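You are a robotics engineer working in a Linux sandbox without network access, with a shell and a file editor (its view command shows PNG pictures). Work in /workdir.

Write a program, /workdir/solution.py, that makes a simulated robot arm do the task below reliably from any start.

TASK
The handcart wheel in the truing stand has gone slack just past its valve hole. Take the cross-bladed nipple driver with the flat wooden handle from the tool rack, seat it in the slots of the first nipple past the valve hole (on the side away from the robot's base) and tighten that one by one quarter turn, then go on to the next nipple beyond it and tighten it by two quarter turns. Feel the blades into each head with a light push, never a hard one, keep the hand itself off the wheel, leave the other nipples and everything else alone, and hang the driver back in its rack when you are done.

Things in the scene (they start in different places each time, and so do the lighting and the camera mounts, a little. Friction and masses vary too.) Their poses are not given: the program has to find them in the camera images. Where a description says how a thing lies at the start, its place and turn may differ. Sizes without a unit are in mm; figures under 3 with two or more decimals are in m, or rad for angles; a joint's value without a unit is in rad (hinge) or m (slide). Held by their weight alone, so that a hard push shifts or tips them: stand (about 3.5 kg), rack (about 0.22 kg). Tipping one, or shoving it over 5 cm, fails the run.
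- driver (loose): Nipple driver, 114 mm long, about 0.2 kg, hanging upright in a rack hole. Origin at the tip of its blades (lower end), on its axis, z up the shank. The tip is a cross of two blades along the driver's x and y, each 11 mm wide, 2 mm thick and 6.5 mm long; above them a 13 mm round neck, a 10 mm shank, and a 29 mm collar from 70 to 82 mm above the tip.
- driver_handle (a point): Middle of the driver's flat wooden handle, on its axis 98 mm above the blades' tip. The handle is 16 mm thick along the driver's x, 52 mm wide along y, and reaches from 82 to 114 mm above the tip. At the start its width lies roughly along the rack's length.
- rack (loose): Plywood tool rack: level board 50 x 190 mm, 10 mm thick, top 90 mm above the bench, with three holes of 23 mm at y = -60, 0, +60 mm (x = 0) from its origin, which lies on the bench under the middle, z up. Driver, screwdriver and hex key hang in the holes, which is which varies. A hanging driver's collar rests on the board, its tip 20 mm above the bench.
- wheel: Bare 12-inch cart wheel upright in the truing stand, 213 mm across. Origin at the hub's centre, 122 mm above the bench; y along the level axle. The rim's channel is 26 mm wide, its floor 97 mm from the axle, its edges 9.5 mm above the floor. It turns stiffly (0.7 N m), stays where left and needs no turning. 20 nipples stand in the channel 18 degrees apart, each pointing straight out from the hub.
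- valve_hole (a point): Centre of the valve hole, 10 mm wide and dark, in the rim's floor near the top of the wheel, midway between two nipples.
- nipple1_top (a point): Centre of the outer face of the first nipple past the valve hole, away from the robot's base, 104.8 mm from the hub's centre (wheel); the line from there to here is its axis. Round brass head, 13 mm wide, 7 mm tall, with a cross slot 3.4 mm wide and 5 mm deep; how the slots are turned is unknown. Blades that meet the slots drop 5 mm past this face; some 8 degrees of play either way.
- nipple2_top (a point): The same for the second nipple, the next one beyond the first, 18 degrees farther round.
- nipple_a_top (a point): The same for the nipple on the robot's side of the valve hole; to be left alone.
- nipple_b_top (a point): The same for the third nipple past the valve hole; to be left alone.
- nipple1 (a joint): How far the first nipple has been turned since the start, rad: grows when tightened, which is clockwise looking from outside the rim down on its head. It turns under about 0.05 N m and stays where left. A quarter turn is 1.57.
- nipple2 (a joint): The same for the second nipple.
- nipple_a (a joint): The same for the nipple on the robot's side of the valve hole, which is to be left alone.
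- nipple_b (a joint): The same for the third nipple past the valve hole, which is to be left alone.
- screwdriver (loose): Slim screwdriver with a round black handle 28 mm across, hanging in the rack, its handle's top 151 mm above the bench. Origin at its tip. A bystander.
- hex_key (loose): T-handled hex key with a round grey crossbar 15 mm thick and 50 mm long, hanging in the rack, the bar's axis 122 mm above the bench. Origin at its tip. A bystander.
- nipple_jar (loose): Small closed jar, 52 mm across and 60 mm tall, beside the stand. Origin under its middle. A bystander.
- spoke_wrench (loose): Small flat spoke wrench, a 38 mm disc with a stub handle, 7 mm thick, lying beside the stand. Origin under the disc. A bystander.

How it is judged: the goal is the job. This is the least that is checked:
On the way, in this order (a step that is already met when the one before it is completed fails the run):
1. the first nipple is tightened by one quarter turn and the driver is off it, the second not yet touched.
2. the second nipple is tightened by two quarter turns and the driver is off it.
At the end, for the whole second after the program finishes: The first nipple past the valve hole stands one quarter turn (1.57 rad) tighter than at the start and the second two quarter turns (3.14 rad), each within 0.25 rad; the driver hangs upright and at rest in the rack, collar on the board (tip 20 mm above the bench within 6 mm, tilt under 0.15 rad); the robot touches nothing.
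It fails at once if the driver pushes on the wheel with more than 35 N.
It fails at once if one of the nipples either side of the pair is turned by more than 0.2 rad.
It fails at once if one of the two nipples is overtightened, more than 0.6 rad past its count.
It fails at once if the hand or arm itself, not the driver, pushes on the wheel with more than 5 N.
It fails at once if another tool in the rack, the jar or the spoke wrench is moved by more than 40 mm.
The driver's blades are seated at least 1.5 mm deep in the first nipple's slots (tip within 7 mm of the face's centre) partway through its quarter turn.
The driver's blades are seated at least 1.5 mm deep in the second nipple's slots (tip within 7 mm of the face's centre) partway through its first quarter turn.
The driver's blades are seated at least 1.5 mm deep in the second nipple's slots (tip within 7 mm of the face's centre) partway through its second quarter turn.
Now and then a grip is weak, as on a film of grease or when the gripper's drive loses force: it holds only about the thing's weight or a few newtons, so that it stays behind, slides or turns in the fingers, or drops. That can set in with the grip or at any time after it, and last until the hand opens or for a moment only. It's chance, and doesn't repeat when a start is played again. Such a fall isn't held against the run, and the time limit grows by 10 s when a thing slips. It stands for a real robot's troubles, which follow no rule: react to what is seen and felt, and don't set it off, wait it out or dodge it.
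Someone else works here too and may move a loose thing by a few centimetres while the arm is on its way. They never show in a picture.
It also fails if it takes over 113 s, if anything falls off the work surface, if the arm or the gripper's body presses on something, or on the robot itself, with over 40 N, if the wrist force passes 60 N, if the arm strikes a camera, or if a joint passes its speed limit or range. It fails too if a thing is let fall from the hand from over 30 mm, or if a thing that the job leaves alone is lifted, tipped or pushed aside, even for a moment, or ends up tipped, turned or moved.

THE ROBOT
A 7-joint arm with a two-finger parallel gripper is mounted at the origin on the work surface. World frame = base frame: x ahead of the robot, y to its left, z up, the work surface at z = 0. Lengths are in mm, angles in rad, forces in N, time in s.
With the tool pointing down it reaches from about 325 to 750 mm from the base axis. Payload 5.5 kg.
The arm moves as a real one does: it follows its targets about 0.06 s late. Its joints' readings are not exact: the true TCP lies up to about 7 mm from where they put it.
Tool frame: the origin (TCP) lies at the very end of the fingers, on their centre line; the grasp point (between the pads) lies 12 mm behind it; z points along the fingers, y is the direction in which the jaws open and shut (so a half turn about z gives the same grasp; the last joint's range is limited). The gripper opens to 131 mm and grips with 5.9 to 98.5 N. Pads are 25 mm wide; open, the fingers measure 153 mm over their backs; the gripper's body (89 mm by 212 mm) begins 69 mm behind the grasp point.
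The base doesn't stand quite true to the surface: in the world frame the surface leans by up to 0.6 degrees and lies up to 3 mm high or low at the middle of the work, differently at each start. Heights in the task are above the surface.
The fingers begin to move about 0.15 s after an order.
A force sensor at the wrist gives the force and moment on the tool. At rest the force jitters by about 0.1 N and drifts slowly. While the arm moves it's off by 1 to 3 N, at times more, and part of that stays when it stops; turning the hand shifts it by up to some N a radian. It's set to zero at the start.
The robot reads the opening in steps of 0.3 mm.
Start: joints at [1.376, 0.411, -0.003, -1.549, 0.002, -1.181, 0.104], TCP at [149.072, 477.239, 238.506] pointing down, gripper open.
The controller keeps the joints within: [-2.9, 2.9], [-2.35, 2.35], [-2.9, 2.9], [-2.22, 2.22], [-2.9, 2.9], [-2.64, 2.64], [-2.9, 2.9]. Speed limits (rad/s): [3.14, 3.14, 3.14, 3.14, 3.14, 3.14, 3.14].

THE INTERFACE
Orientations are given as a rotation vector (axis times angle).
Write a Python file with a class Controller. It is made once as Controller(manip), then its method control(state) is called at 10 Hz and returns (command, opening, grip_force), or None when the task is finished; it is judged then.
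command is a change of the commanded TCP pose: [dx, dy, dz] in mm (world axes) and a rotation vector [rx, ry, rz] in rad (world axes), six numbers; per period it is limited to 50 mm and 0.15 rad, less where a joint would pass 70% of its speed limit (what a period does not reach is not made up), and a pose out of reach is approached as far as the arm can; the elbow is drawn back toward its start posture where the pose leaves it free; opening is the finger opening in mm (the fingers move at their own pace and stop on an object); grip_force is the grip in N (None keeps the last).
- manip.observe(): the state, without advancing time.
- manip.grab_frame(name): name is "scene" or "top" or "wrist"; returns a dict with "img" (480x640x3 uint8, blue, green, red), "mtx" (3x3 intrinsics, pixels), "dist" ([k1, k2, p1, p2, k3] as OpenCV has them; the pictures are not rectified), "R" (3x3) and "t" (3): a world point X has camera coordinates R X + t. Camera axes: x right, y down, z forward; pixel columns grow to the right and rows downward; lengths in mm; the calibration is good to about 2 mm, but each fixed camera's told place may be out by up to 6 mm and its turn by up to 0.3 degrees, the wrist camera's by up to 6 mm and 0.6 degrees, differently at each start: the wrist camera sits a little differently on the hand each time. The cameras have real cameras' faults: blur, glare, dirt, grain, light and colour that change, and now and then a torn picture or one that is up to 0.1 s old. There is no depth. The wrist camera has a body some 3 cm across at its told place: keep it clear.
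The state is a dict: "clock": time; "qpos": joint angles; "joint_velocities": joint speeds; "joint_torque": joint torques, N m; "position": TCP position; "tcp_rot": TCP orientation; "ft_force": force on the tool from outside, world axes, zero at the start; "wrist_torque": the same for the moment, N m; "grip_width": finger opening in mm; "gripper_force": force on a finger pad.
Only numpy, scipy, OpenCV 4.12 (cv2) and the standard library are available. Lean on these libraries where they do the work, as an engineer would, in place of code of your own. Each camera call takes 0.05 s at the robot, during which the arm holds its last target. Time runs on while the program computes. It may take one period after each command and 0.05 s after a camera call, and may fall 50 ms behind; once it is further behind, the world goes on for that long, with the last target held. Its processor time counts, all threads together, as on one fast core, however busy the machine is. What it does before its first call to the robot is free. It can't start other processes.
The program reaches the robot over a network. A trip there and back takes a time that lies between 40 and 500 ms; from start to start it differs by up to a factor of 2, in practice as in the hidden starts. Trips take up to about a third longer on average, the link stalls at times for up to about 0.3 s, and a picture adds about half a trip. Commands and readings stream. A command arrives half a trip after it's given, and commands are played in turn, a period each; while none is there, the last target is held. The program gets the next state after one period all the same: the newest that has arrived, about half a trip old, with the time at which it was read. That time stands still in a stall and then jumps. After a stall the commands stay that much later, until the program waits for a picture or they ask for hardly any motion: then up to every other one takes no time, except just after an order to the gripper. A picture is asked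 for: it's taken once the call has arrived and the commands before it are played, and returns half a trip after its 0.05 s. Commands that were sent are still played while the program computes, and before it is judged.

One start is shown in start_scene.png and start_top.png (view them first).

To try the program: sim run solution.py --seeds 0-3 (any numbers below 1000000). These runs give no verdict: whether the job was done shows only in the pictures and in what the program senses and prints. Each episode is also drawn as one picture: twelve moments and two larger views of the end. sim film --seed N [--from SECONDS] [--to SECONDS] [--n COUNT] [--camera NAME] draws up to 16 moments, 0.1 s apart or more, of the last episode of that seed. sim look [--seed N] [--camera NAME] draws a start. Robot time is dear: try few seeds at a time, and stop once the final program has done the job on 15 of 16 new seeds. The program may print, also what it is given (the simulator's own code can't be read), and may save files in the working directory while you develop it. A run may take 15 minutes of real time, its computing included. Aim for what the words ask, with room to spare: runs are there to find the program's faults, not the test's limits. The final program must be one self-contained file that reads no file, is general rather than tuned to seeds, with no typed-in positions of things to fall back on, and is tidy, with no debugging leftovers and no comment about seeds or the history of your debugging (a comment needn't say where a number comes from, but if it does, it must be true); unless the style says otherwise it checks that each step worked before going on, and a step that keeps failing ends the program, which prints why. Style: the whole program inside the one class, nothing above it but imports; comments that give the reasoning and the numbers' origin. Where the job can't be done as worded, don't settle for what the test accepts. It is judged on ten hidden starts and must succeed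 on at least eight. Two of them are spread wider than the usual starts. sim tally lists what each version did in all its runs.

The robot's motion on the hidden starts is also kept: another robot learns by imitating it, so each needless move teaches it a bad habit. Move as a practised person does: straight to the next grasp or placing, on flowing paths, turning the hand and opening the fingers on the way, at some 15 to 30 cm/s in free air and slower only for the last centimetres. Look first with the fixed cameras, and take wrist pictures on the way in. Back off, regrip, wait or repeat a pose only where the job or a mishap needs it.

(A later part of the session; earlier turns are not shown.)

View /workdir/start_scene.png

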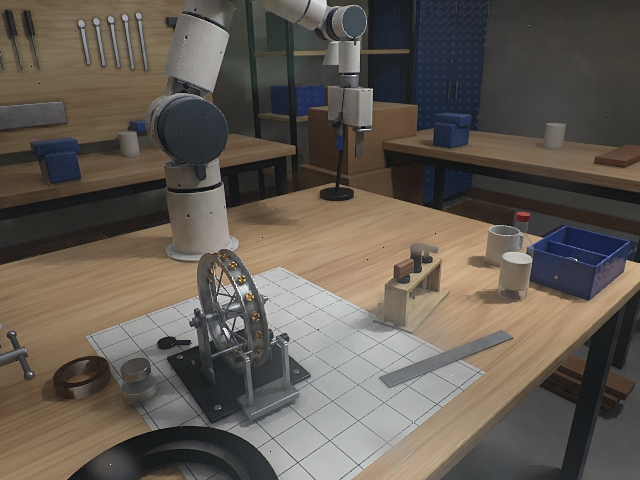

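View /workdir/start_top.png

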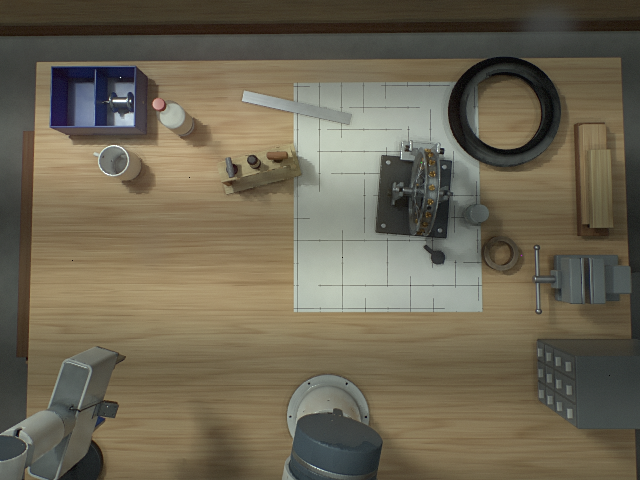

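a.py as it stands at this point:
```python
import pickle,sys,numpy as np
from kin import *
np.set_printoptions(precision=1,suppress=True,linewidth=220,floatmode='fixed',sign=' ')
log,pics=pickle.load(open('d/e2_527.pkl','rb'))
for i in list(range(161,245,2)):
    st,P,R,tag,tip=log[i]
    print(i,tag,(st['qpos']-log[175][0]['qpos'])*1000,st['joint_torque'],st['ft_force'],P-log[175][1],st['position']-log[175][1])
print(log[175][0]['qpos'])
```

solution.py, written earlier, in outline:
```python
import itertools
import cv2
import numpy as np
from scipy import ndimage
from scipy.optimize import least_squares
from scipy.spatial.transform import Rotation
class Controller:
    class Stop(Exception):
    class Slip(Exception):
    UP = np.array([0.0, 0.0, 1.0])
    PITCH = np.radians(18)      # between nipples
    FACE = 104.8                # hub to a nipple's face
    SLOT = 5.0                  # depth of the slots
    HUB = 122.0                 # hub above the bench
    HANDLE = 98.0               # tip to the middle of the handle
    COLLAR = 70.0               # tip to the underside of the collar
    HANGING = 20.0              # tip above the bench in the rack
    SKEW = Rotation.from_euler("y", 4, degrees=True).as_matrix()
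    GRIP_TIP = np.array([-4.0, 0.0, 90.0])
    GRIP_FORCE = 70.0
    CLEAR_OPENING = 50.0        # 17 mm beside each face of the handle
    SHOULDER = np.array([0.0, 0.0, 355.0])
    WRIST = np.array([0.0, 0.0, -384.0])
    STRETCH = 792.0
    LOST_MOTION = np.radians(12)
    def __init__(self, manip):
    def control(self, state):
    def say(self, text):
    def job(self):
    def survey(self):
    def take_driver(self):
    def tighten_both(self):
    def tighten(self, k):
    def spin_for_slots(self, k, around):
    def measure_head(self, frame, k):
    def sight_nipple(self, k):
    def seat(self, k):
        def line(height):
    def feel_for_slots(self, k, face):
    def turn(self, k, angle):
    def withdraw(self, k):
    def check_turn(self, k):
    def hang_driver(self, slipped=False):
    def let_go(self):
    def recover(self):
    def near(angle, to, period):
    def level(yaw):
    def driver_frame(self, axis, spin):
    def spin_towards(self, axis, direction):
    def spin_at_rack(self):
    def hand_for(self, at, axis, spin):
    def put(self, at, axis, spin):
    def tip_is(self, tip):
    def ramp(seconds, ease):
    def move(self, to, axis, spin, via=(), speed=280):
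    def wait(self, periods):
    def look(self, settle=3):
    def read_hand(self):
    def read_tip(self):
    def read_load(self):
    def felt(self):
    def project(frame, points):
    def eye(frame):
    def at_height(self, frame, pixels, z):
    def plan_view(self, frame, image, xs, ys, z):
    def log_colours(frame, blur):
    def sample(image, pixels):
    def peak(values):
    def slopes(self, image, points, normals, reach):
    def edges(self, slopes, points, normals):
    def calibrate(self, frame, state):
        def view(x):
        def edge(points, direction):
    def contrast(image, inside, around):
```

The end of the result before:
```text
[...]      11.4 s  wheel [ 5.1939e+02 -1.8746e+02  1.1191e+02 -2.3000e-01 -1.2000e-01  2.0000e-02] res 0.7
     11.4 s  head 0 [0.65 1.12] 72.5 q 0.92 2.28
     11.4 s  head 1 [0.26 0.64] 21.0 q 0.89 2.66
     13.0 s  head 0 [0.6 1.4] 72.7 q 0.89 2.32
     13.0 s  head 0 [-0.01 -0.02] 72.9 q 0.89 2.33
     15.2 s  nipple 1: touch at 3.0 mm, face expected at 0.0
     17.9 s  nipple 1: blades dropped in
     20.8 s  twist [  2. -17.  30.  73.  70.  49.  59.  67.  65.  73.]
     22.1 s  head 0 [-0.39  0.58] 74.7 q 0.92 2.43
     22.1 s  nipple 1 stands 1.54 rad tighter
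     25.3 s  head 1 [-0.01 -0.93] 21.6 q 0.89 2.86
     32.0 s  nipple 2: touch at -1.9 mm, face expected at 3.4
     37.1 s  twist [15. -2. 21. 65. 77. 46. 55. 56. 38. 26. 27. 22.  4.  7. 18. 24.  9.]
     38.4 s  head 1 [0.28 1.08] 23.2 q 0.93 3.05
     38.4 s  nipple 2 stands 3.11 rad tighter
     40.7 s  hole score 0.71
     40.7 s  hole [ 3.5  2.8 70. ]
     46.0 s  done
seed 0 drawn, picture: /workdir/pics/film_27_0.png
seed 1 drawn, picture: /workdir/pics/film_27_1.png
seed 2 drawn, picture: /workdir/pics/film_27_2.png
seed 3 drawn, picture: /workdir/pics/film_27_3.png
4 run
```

```bash
cd /workdir; cat > plot.py <<'E'
import pickle,sys,numpy as np,cv2
from scipy.spatial.transform import Rotation as Ro
from solution import Controller as C
c=C(None); rows=[]
def panel(t,ys,lo,hi,title,tags,H=150,W=940):
    im=np.full((H,W,3),255,np.uint8); X=lambda t_:((t_-t[0])/(t[-1]-t[0]+1e-9)*(W-1)).astype(int); Y=lambda y:np.clip((hi-y)/(hi-lo)*H,0,H-1).astype(int)
    for g in np.linspace(lo,hi,7): cv2.line(im,(0,int(Y(g))),(W,int(Y(g))),(225,225,225)); cv2.putText(im,'%g'%round(g,3),(0,int(Y(g))+4),0,.35,(0,0,0))
    for i in range(1,len(t)):
        if tags[i]!=tags[i-1]: cv2.line(im,(int(X(t[i])),0),(int(X(t[i])),H),(170,170,170))
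    for y,col in zip(ys.T,[(0,0,255),(0,160,0),(255,0,0),(0,0,0),(200,0,200)]): cv2.polylines(im,[np.c_[X(t),Y(y)].astype(np.int32)],False,col)
    cv2.putText(im,title,(40,12),0,.45,(0,0,0)); return im
for key in sys.argv[1:]:
    log,pics=pickle.load(open('d/r_%s.pkl'%key,'rb')); segs=[];cur=[]
    for l in log:
        if any(x in l['tag'].split('/') for x in('seat','turn','withdraw')) and l['zero'] is not None: cur.append(l)
        elif cur: segs.append(cur); cur=[]
    row=[]
    for s in segs[:2]:
        s=[l for l in s if l['tag']!='tighten/seat/move']; w=s[0]['wheel']; k=int(np.argmin([np.linalg.norm(s[0]['position']+s[0]['hand']@s[0]['tip']-c.on_wheel(k,wheel=w)) for k in (0,1)])); N=c.nipple_frame(k,w); o=c.on_wheel(k,wheel=w)
        t=np.arange(len(s))*.1; tags=[l['tag'] for l in s]; R=[Ro.from_rotvec(l['tcp_rot']).as_matrix() for l in s]
        pos=np.array([N.T@(l['position']+r@l['tip']-o) for l,r in zip(s,R)]); cmd=np.array([N.T@(l['tcp']+l['hand']@l['tip']-o) for l in s])
        F=np.array([N.T@(l['ft_force']-l['zero'][:3]) for l in s]); tw=[]
        for l in s:
            c.state,c.zero,c.tip=l,l['zero'],l['tip']; tw.append(c.felt()[1])
        row.append(np.vstack([panel(t,np.c_[pos,cmd[:,2]],-9,9,'%s n%d pos %.1fs'%(key,k,t[-1]),tags),panel(t,F,-12,24,'F',tags),panel(t,np.array(tw)[:,None],-.04,.08,'twist',tags)]))
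    rows.append(np.hstack(row+[row[0]*0]*(2-len(row))))
cv2.imwrite('z1.png',np.vstack(rows))
E
python3 plot.py 2550 2641 9442 3971
```

View /workdir/z1.png

View /workdir/pics/film_27_1.png

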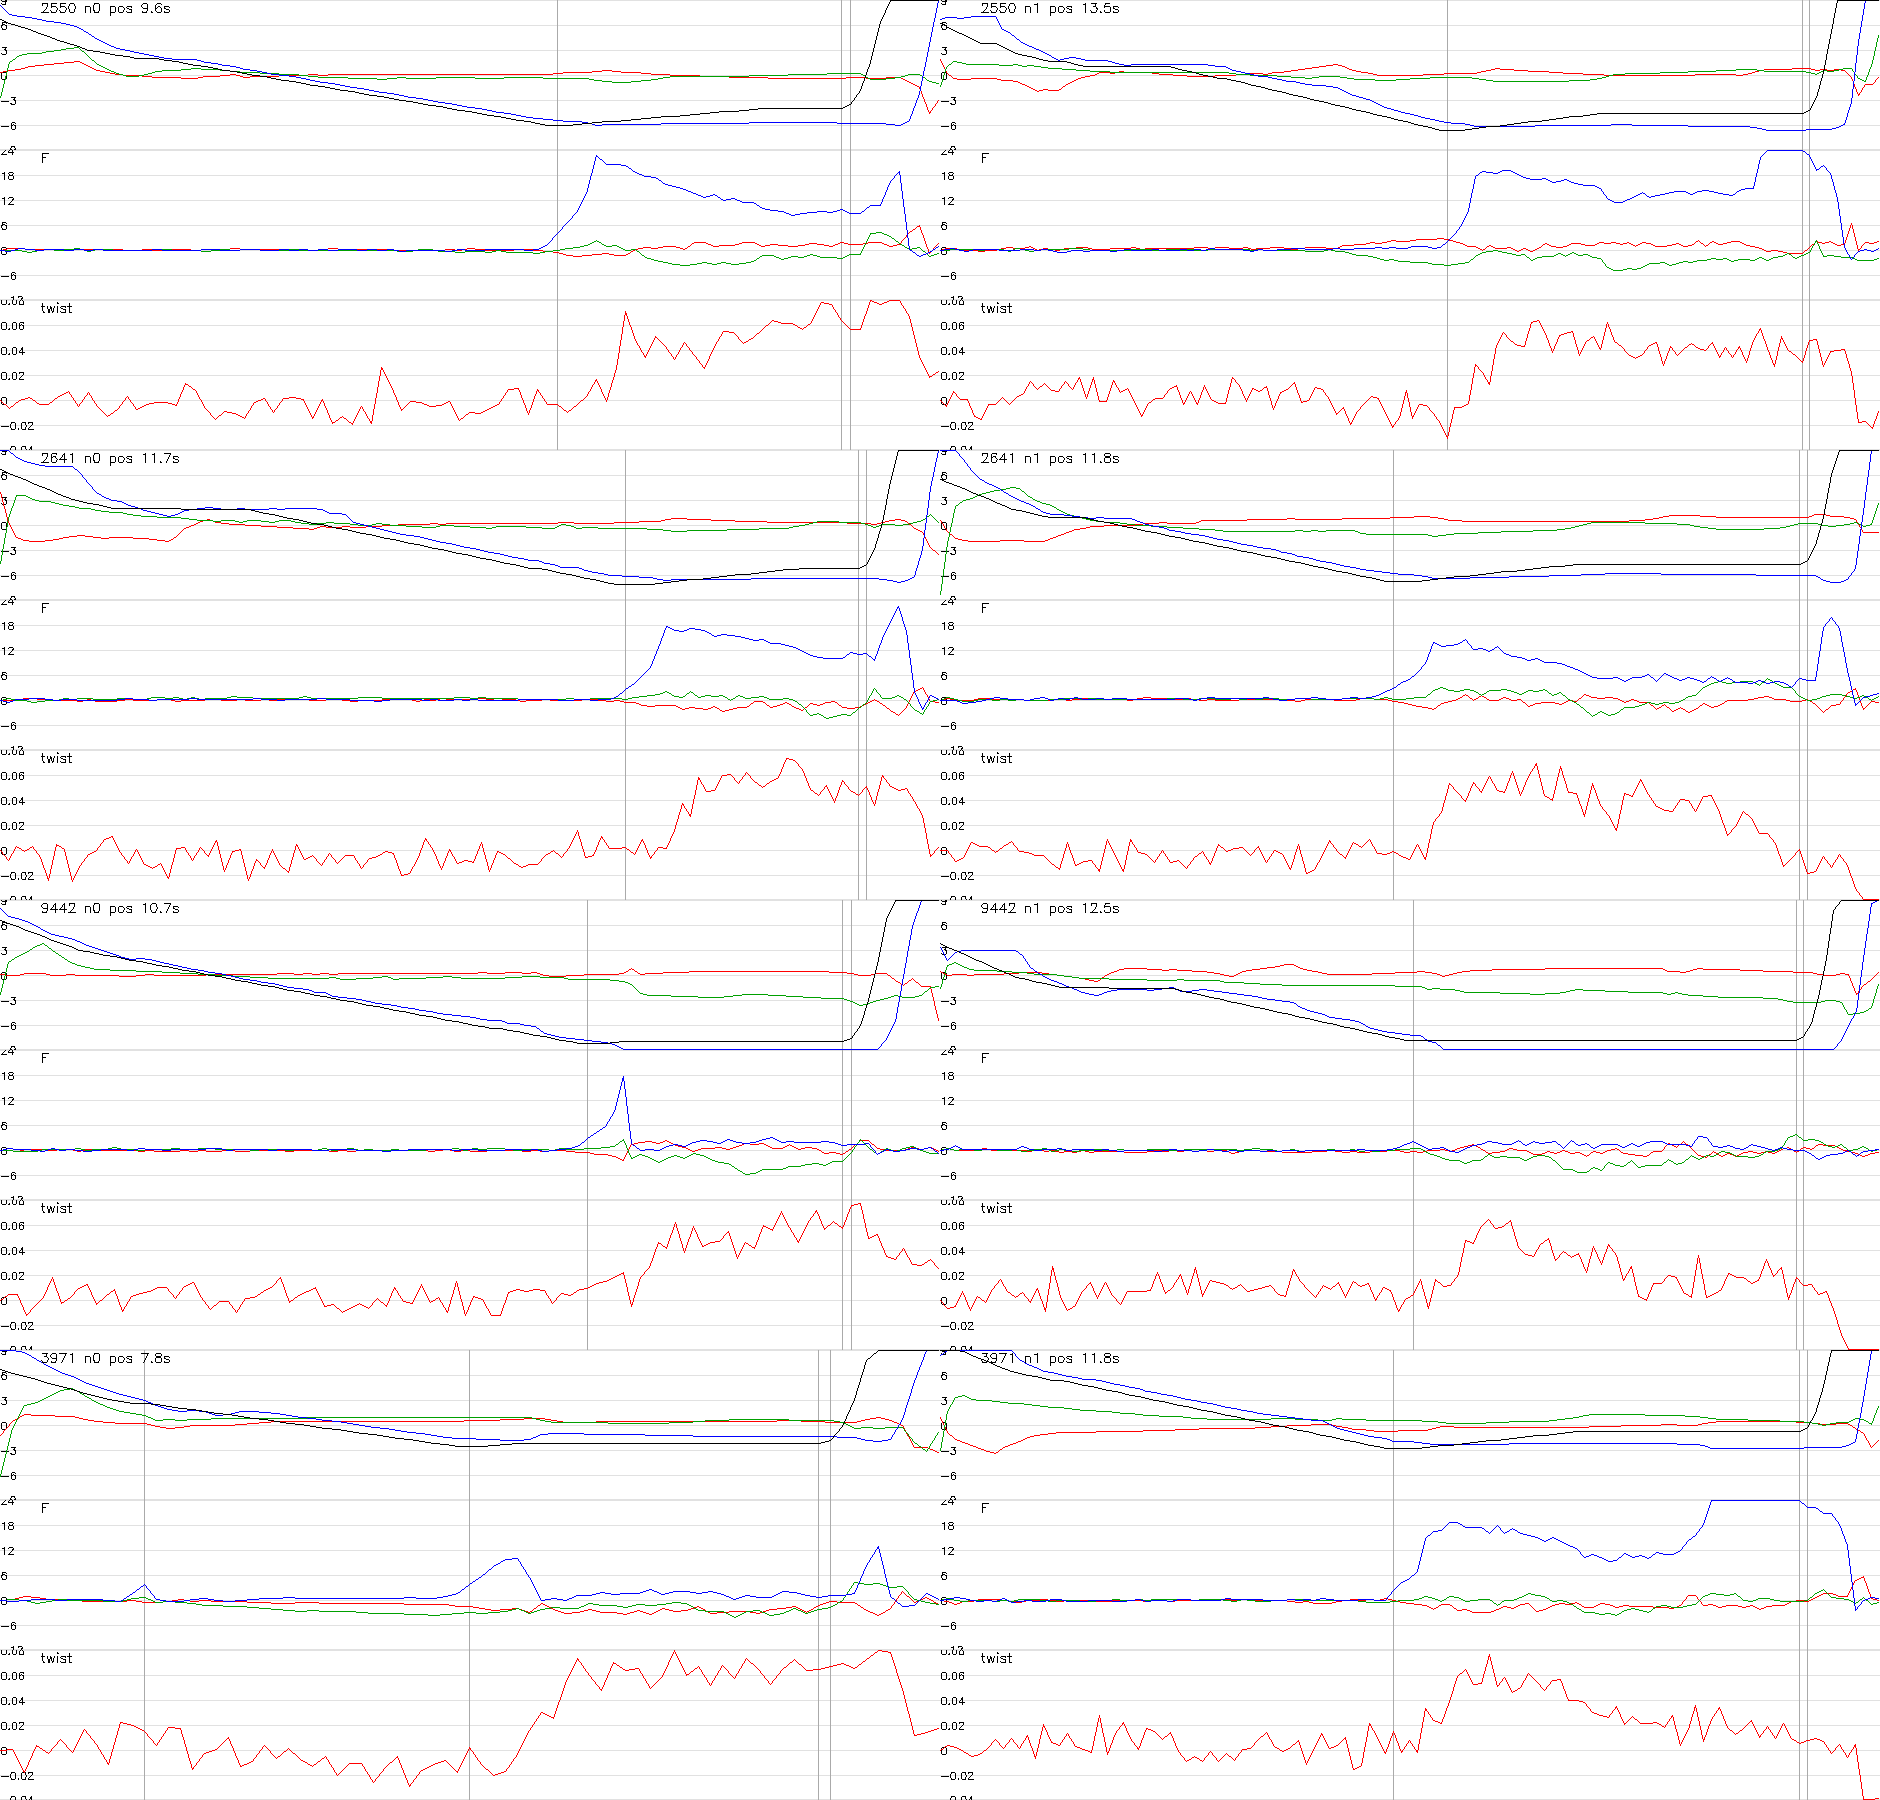

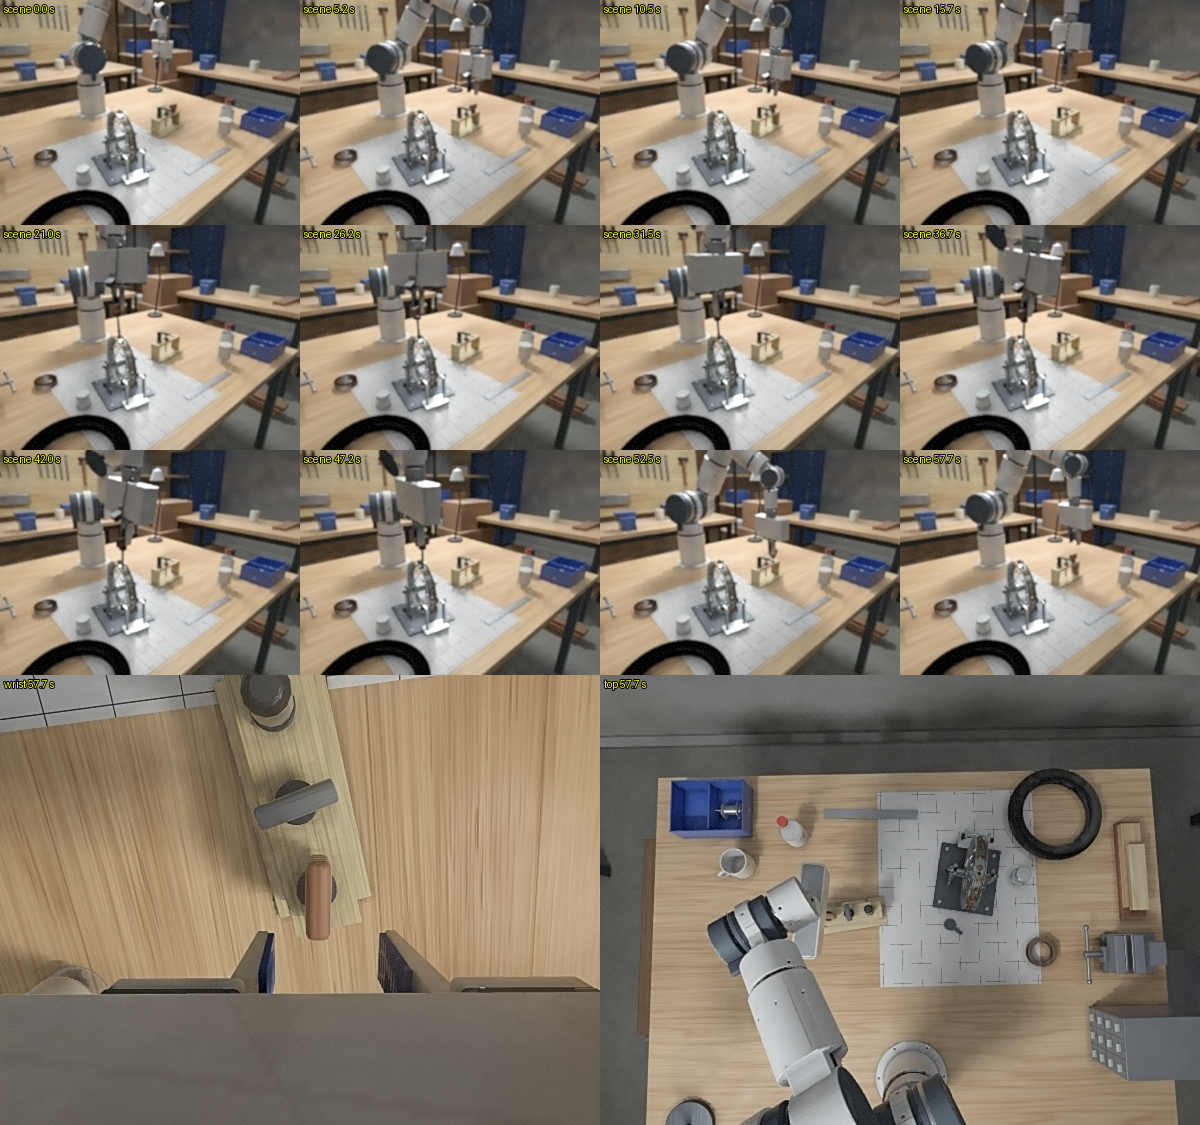

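```bash
cd /workdir; cat > wheels.py <<'E'
import pickle,glob,cv2,numpy as np
from solution import *
np.set_printoptions(precision=2,suppress=True,linewidth=220)
c=Controller(None); c.say=lambda t:None
F=[]
for s,k in ((0,670),(2,527),(1,482),(3,587),(4,492)):
    log,pics=pickle.load(open('d/e2_%d.pkl'%k,'rb')); F+=[(s,p[1]) for p in pics if p[0]=='A']
for s,k in ((2,1527),(3,1587),(4,1492)):
    log,pics=pickle.load(open('d/e2_%d.pkl'%k,'rb')); F+=[(s,pics[i][1]) for i in (8,9,10,12)]
for s,k in enumerate((2550,2641,9442,3971)):
    log,pics=pickle.load(open('d/r_%d.pkl'%k,'rb')); F+=[(s,p) for p in pics if p['where'].startswith('look')]
F.sort(key=lambda x:x[0]); pickle.dump(F,open('d/F.pkl','wb'))
o=[]
for s,f in F:
    w,_=c.find_wheel(f); p=c.project(f,c.on_wheel(.5,wheel=w)).astype(int); b,g,r=c.log_colours(f,.7)
    sl=np.s_[p[1]-22:p[1]+22,p[0]-150:p[0]+150]
    o.append(cv2.resize(np.vstack([f['img'][sl],cv2.cvtColor(np.clip(((r+g)/2-b)[sl]*200+40,0,255).astype(np.uint8),8)]),None,fx=2,fy=2))
o+=[o[0]*0]*2
cv2.imwrite('z1.png',np.vstack([np.hstack(o[i:i+3]) for i in range(0,len(o)-2,3)]))
E
python3 wheels.py
```

View /workdir/z1.png

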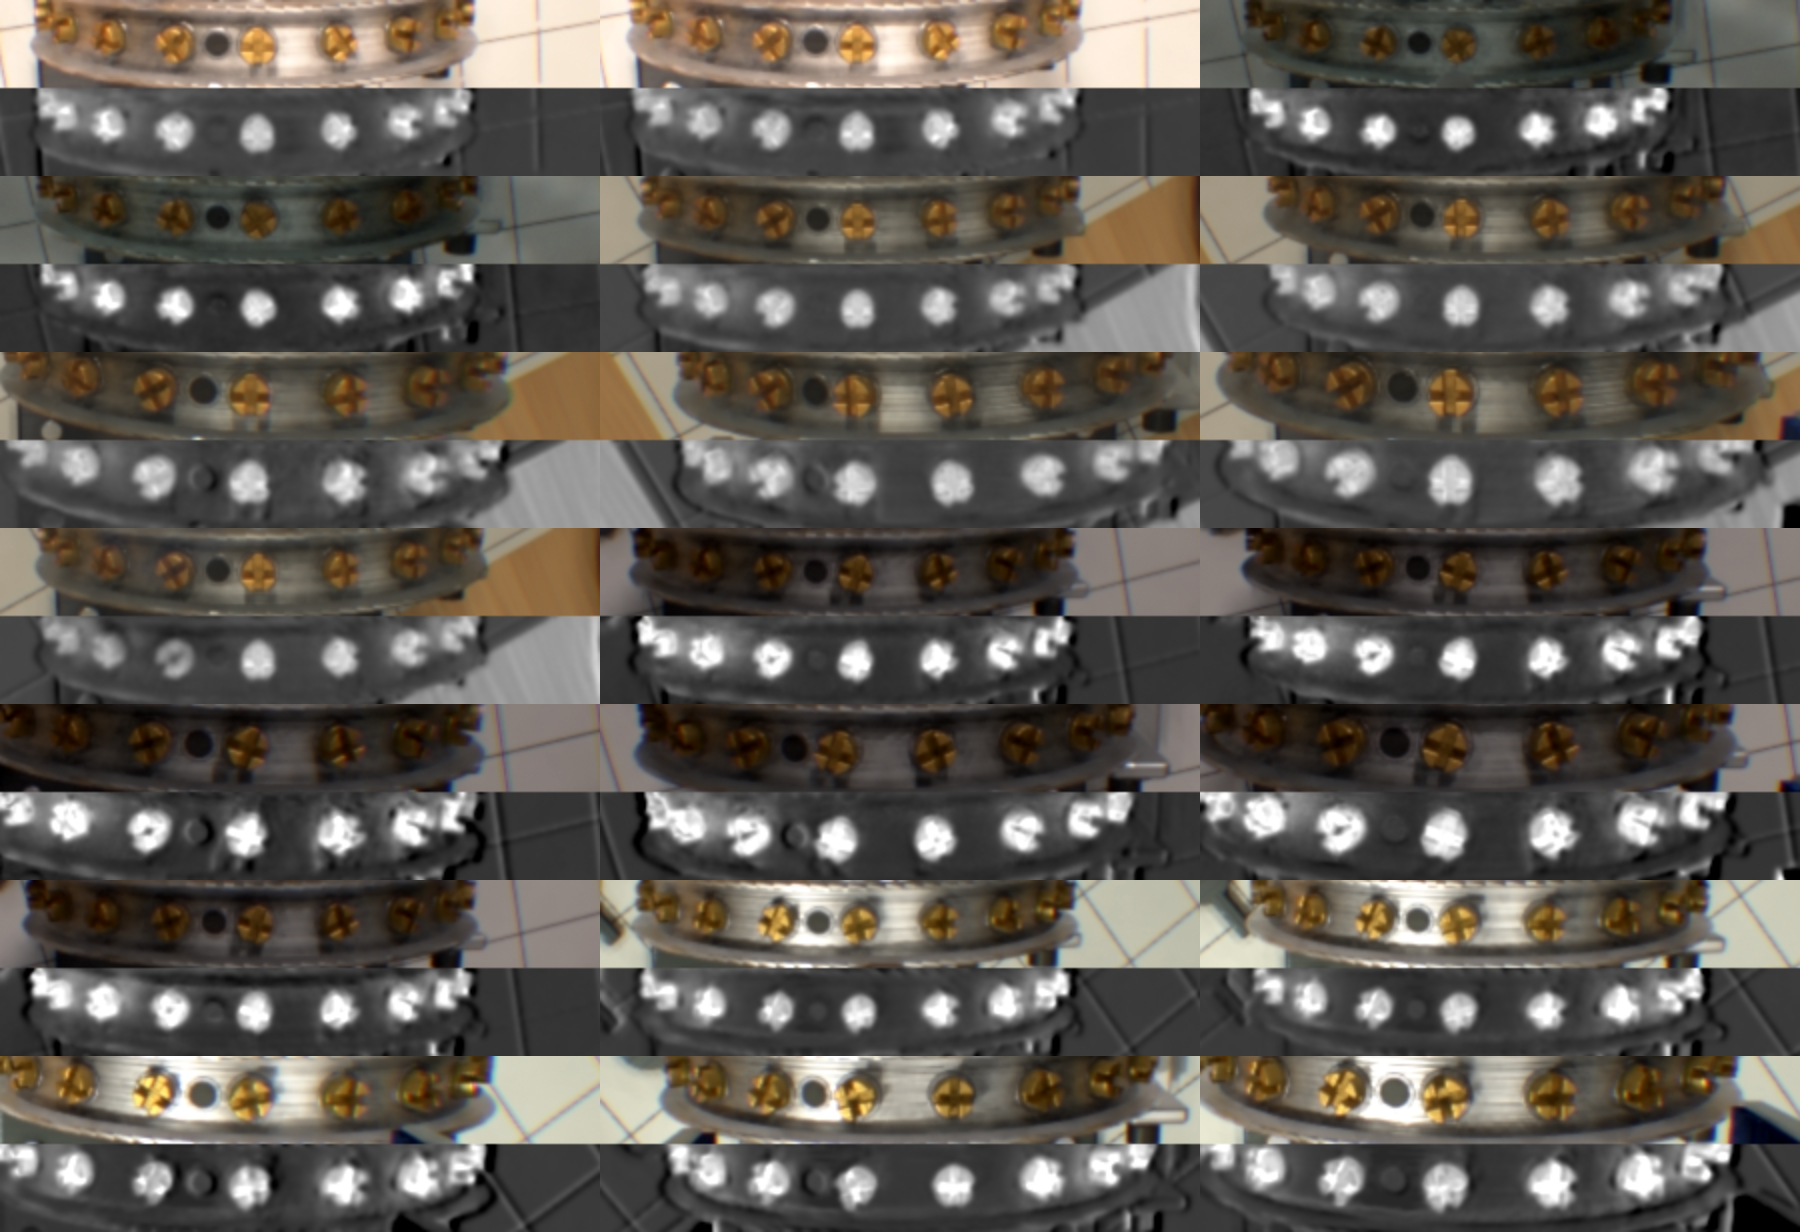

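```bash
cd /workdir; cat > a.py <<'E'
import pickle,glob,cv2,numpy as np
from solution import *
np.set_printoptions(precision=1,suppress=True,linewidth=220)
c=Controller(None); c.say=lambda t:None
F=pickle.load(open('d/F.pkl','rb')); truth={0:119,1:116.7,2:115.3,3:114.5,4:119.3}
def head_pixel(frame,brass,wheel,k,band):
    axis,mid=c.nipple_frame(k,wheel)[:,2],c.on_wheel(k,c.FACE-3.5,wheel)
    t=np.linspace(0,2*np.pi,32,endpoint=False); plane=frame['R'][:2]; sight=mid-c.eye(frame); sight/=np.linalg.norm(sight)
    out=np.c_[np.cos(t),np.sin(t)]@plane; out-=np.outer(out@sight,sight); out/=np.linalg.norm(out,axis=1,keepdims=True)
    along=out@axis; rad=out-np.outer(along,axis); rad/=np.linalg.norm(rad,axis=1,keepdims=True)
    rim=mid+6.5*rad+3.5*np.outer(np.tanh(along*20),axis)
    sh=np.mgrid[-16:17,-16:17].transpose(1,2,0)*.25
    a,b=(c.sample(brass,c.project(frame,rim+s*out)+sh[:,:,None]) for s in(-band,band))
    sc=(a-b).mean(2); i,j=np.unravel_index(sc.argmax(),sc.shape)
    return c.project(frame,mid)+(np.array([c.peak(sc[:,j]),c.peak(sc[i])])-16)*.25
for ks in (range(-2,4),range(-1,3),range(-2,3)):
  for band in (.7,1.3):
    E=[];Rs=[]
    for s,f in F:
        rough,_=c.find_wheel(f); b,g,r=c.log_colours(f,.7); brass=(r+g)/2-b; w=rough.copy(); w[2]=117
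        for it in range(3):
            q=np.array([head_pixel(f,brass,w,k,band) for k in ks])
            fit=least_squares(lambda x:np.r_[(c.project(f,[c.on_wheel(k,101.3,x) for k in ks])-q).ravel(),5*(x[4]-rough[4]),30*x[5]],w,loss='soft_l1',f_scale=.5,x_scale=[1,1,1,.01,.01,.01]); w=fit.x
        E.append(w[2]-truth[s]); Rs.append(np.abs(fit.fun).max())
    print(ks,band,np.array(E),'%.1f %.2f'%(np.mean(E),np.std(E)),np.max(Rs).round(1),np.median(Rs).round(1))
E=[]
for s,f in F:
    c.wheel=c.find_wheel(f)[0]; c.fit_wheel(f); E.append(c.wheel[2]-truth[s])
print(np.array(E),np.std(E),[s for s,f in F])
E
python3 a.py
```

```text
range(-2, 4) 0.7 [ 0.   1.  -0.5  1.3  1.6 -2.6 -1.1  3.5 -1.   1.7 -3.3 -4.7 -7.   9.5 -0.8 -0.8  2.4 -1.8 -1.6 -2.6  2.6] -0.2 3.28 4.3 1.8
range(-2, 4) 1.3 [-1.6  0.2 -0.4  0.4  0.7 -2.4 -1.2 -2.1 -1.2  0.9 -3.6 -4.7 -7.1  8.6 -4.2 -2.2  2.4 -1.7  0.3 -3.1  1.8] -1.0 3.09 3.8 1.2
range(-1, 3) 0.7 [-3.8 -2.1  0.4  0.1 -1.6 -1.8 -2.3 -3.3 -2.2 -0.7  0.1 -2.7 -1.8 -2.9 -2.6  0.5  4.3  3.5  4.9  0.4 -0.5] -0.7 2.37 1.3 0.3
range(-1, 3) 1.3 [-4.6 -2.9 -1.9 -1.8 -2.1 -1.4 -3.  -3.5 -1.8 -1.2 -1.5 -2.5 -3.5 -3.4 -2.9 -0.9  2.7  2.1  3.1  0.   0.2] -1.5 2.02 1.2 0.3
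range(-2, 3) 0.7 [-3.2 -2.2 -3.5 -1.6 -2.1 -1.6 -1.6  0.9 -2.  -1.2 -2.8 -3.  -5.4 13.7 -3.7 -2.5  0.  -0.8 -1.5 -0.3 -2.5] -1.3 3.61 5.6 0.4
range(-2, 3) 1.3 [-4.1 -2.9 -3.4 -1.9 -2.2 -1.3 -2.1 -3.3 -1.8 -1.2 -3.6 -3.9 -5.5 13.6 -4.2 -3.8  2.   1.4  0.5 -0.4 -1.5] -1.4 3.85 4.8 0.4
[ 0.1  0.3  0.9  1.   1.4  9.   0.1  6.7  6.7  8.1 -0.7  4.  -3.2  7.5 -1.  -2.6  1.3  3.5  0.4  8.9  2.6] 3.693885026605494 [0, 0, 1, 1, 2, 2, 2, 2, 2, 2, 3, 3, 3, 3, 3, 3, 4, 4, 4, 4, 4]
```

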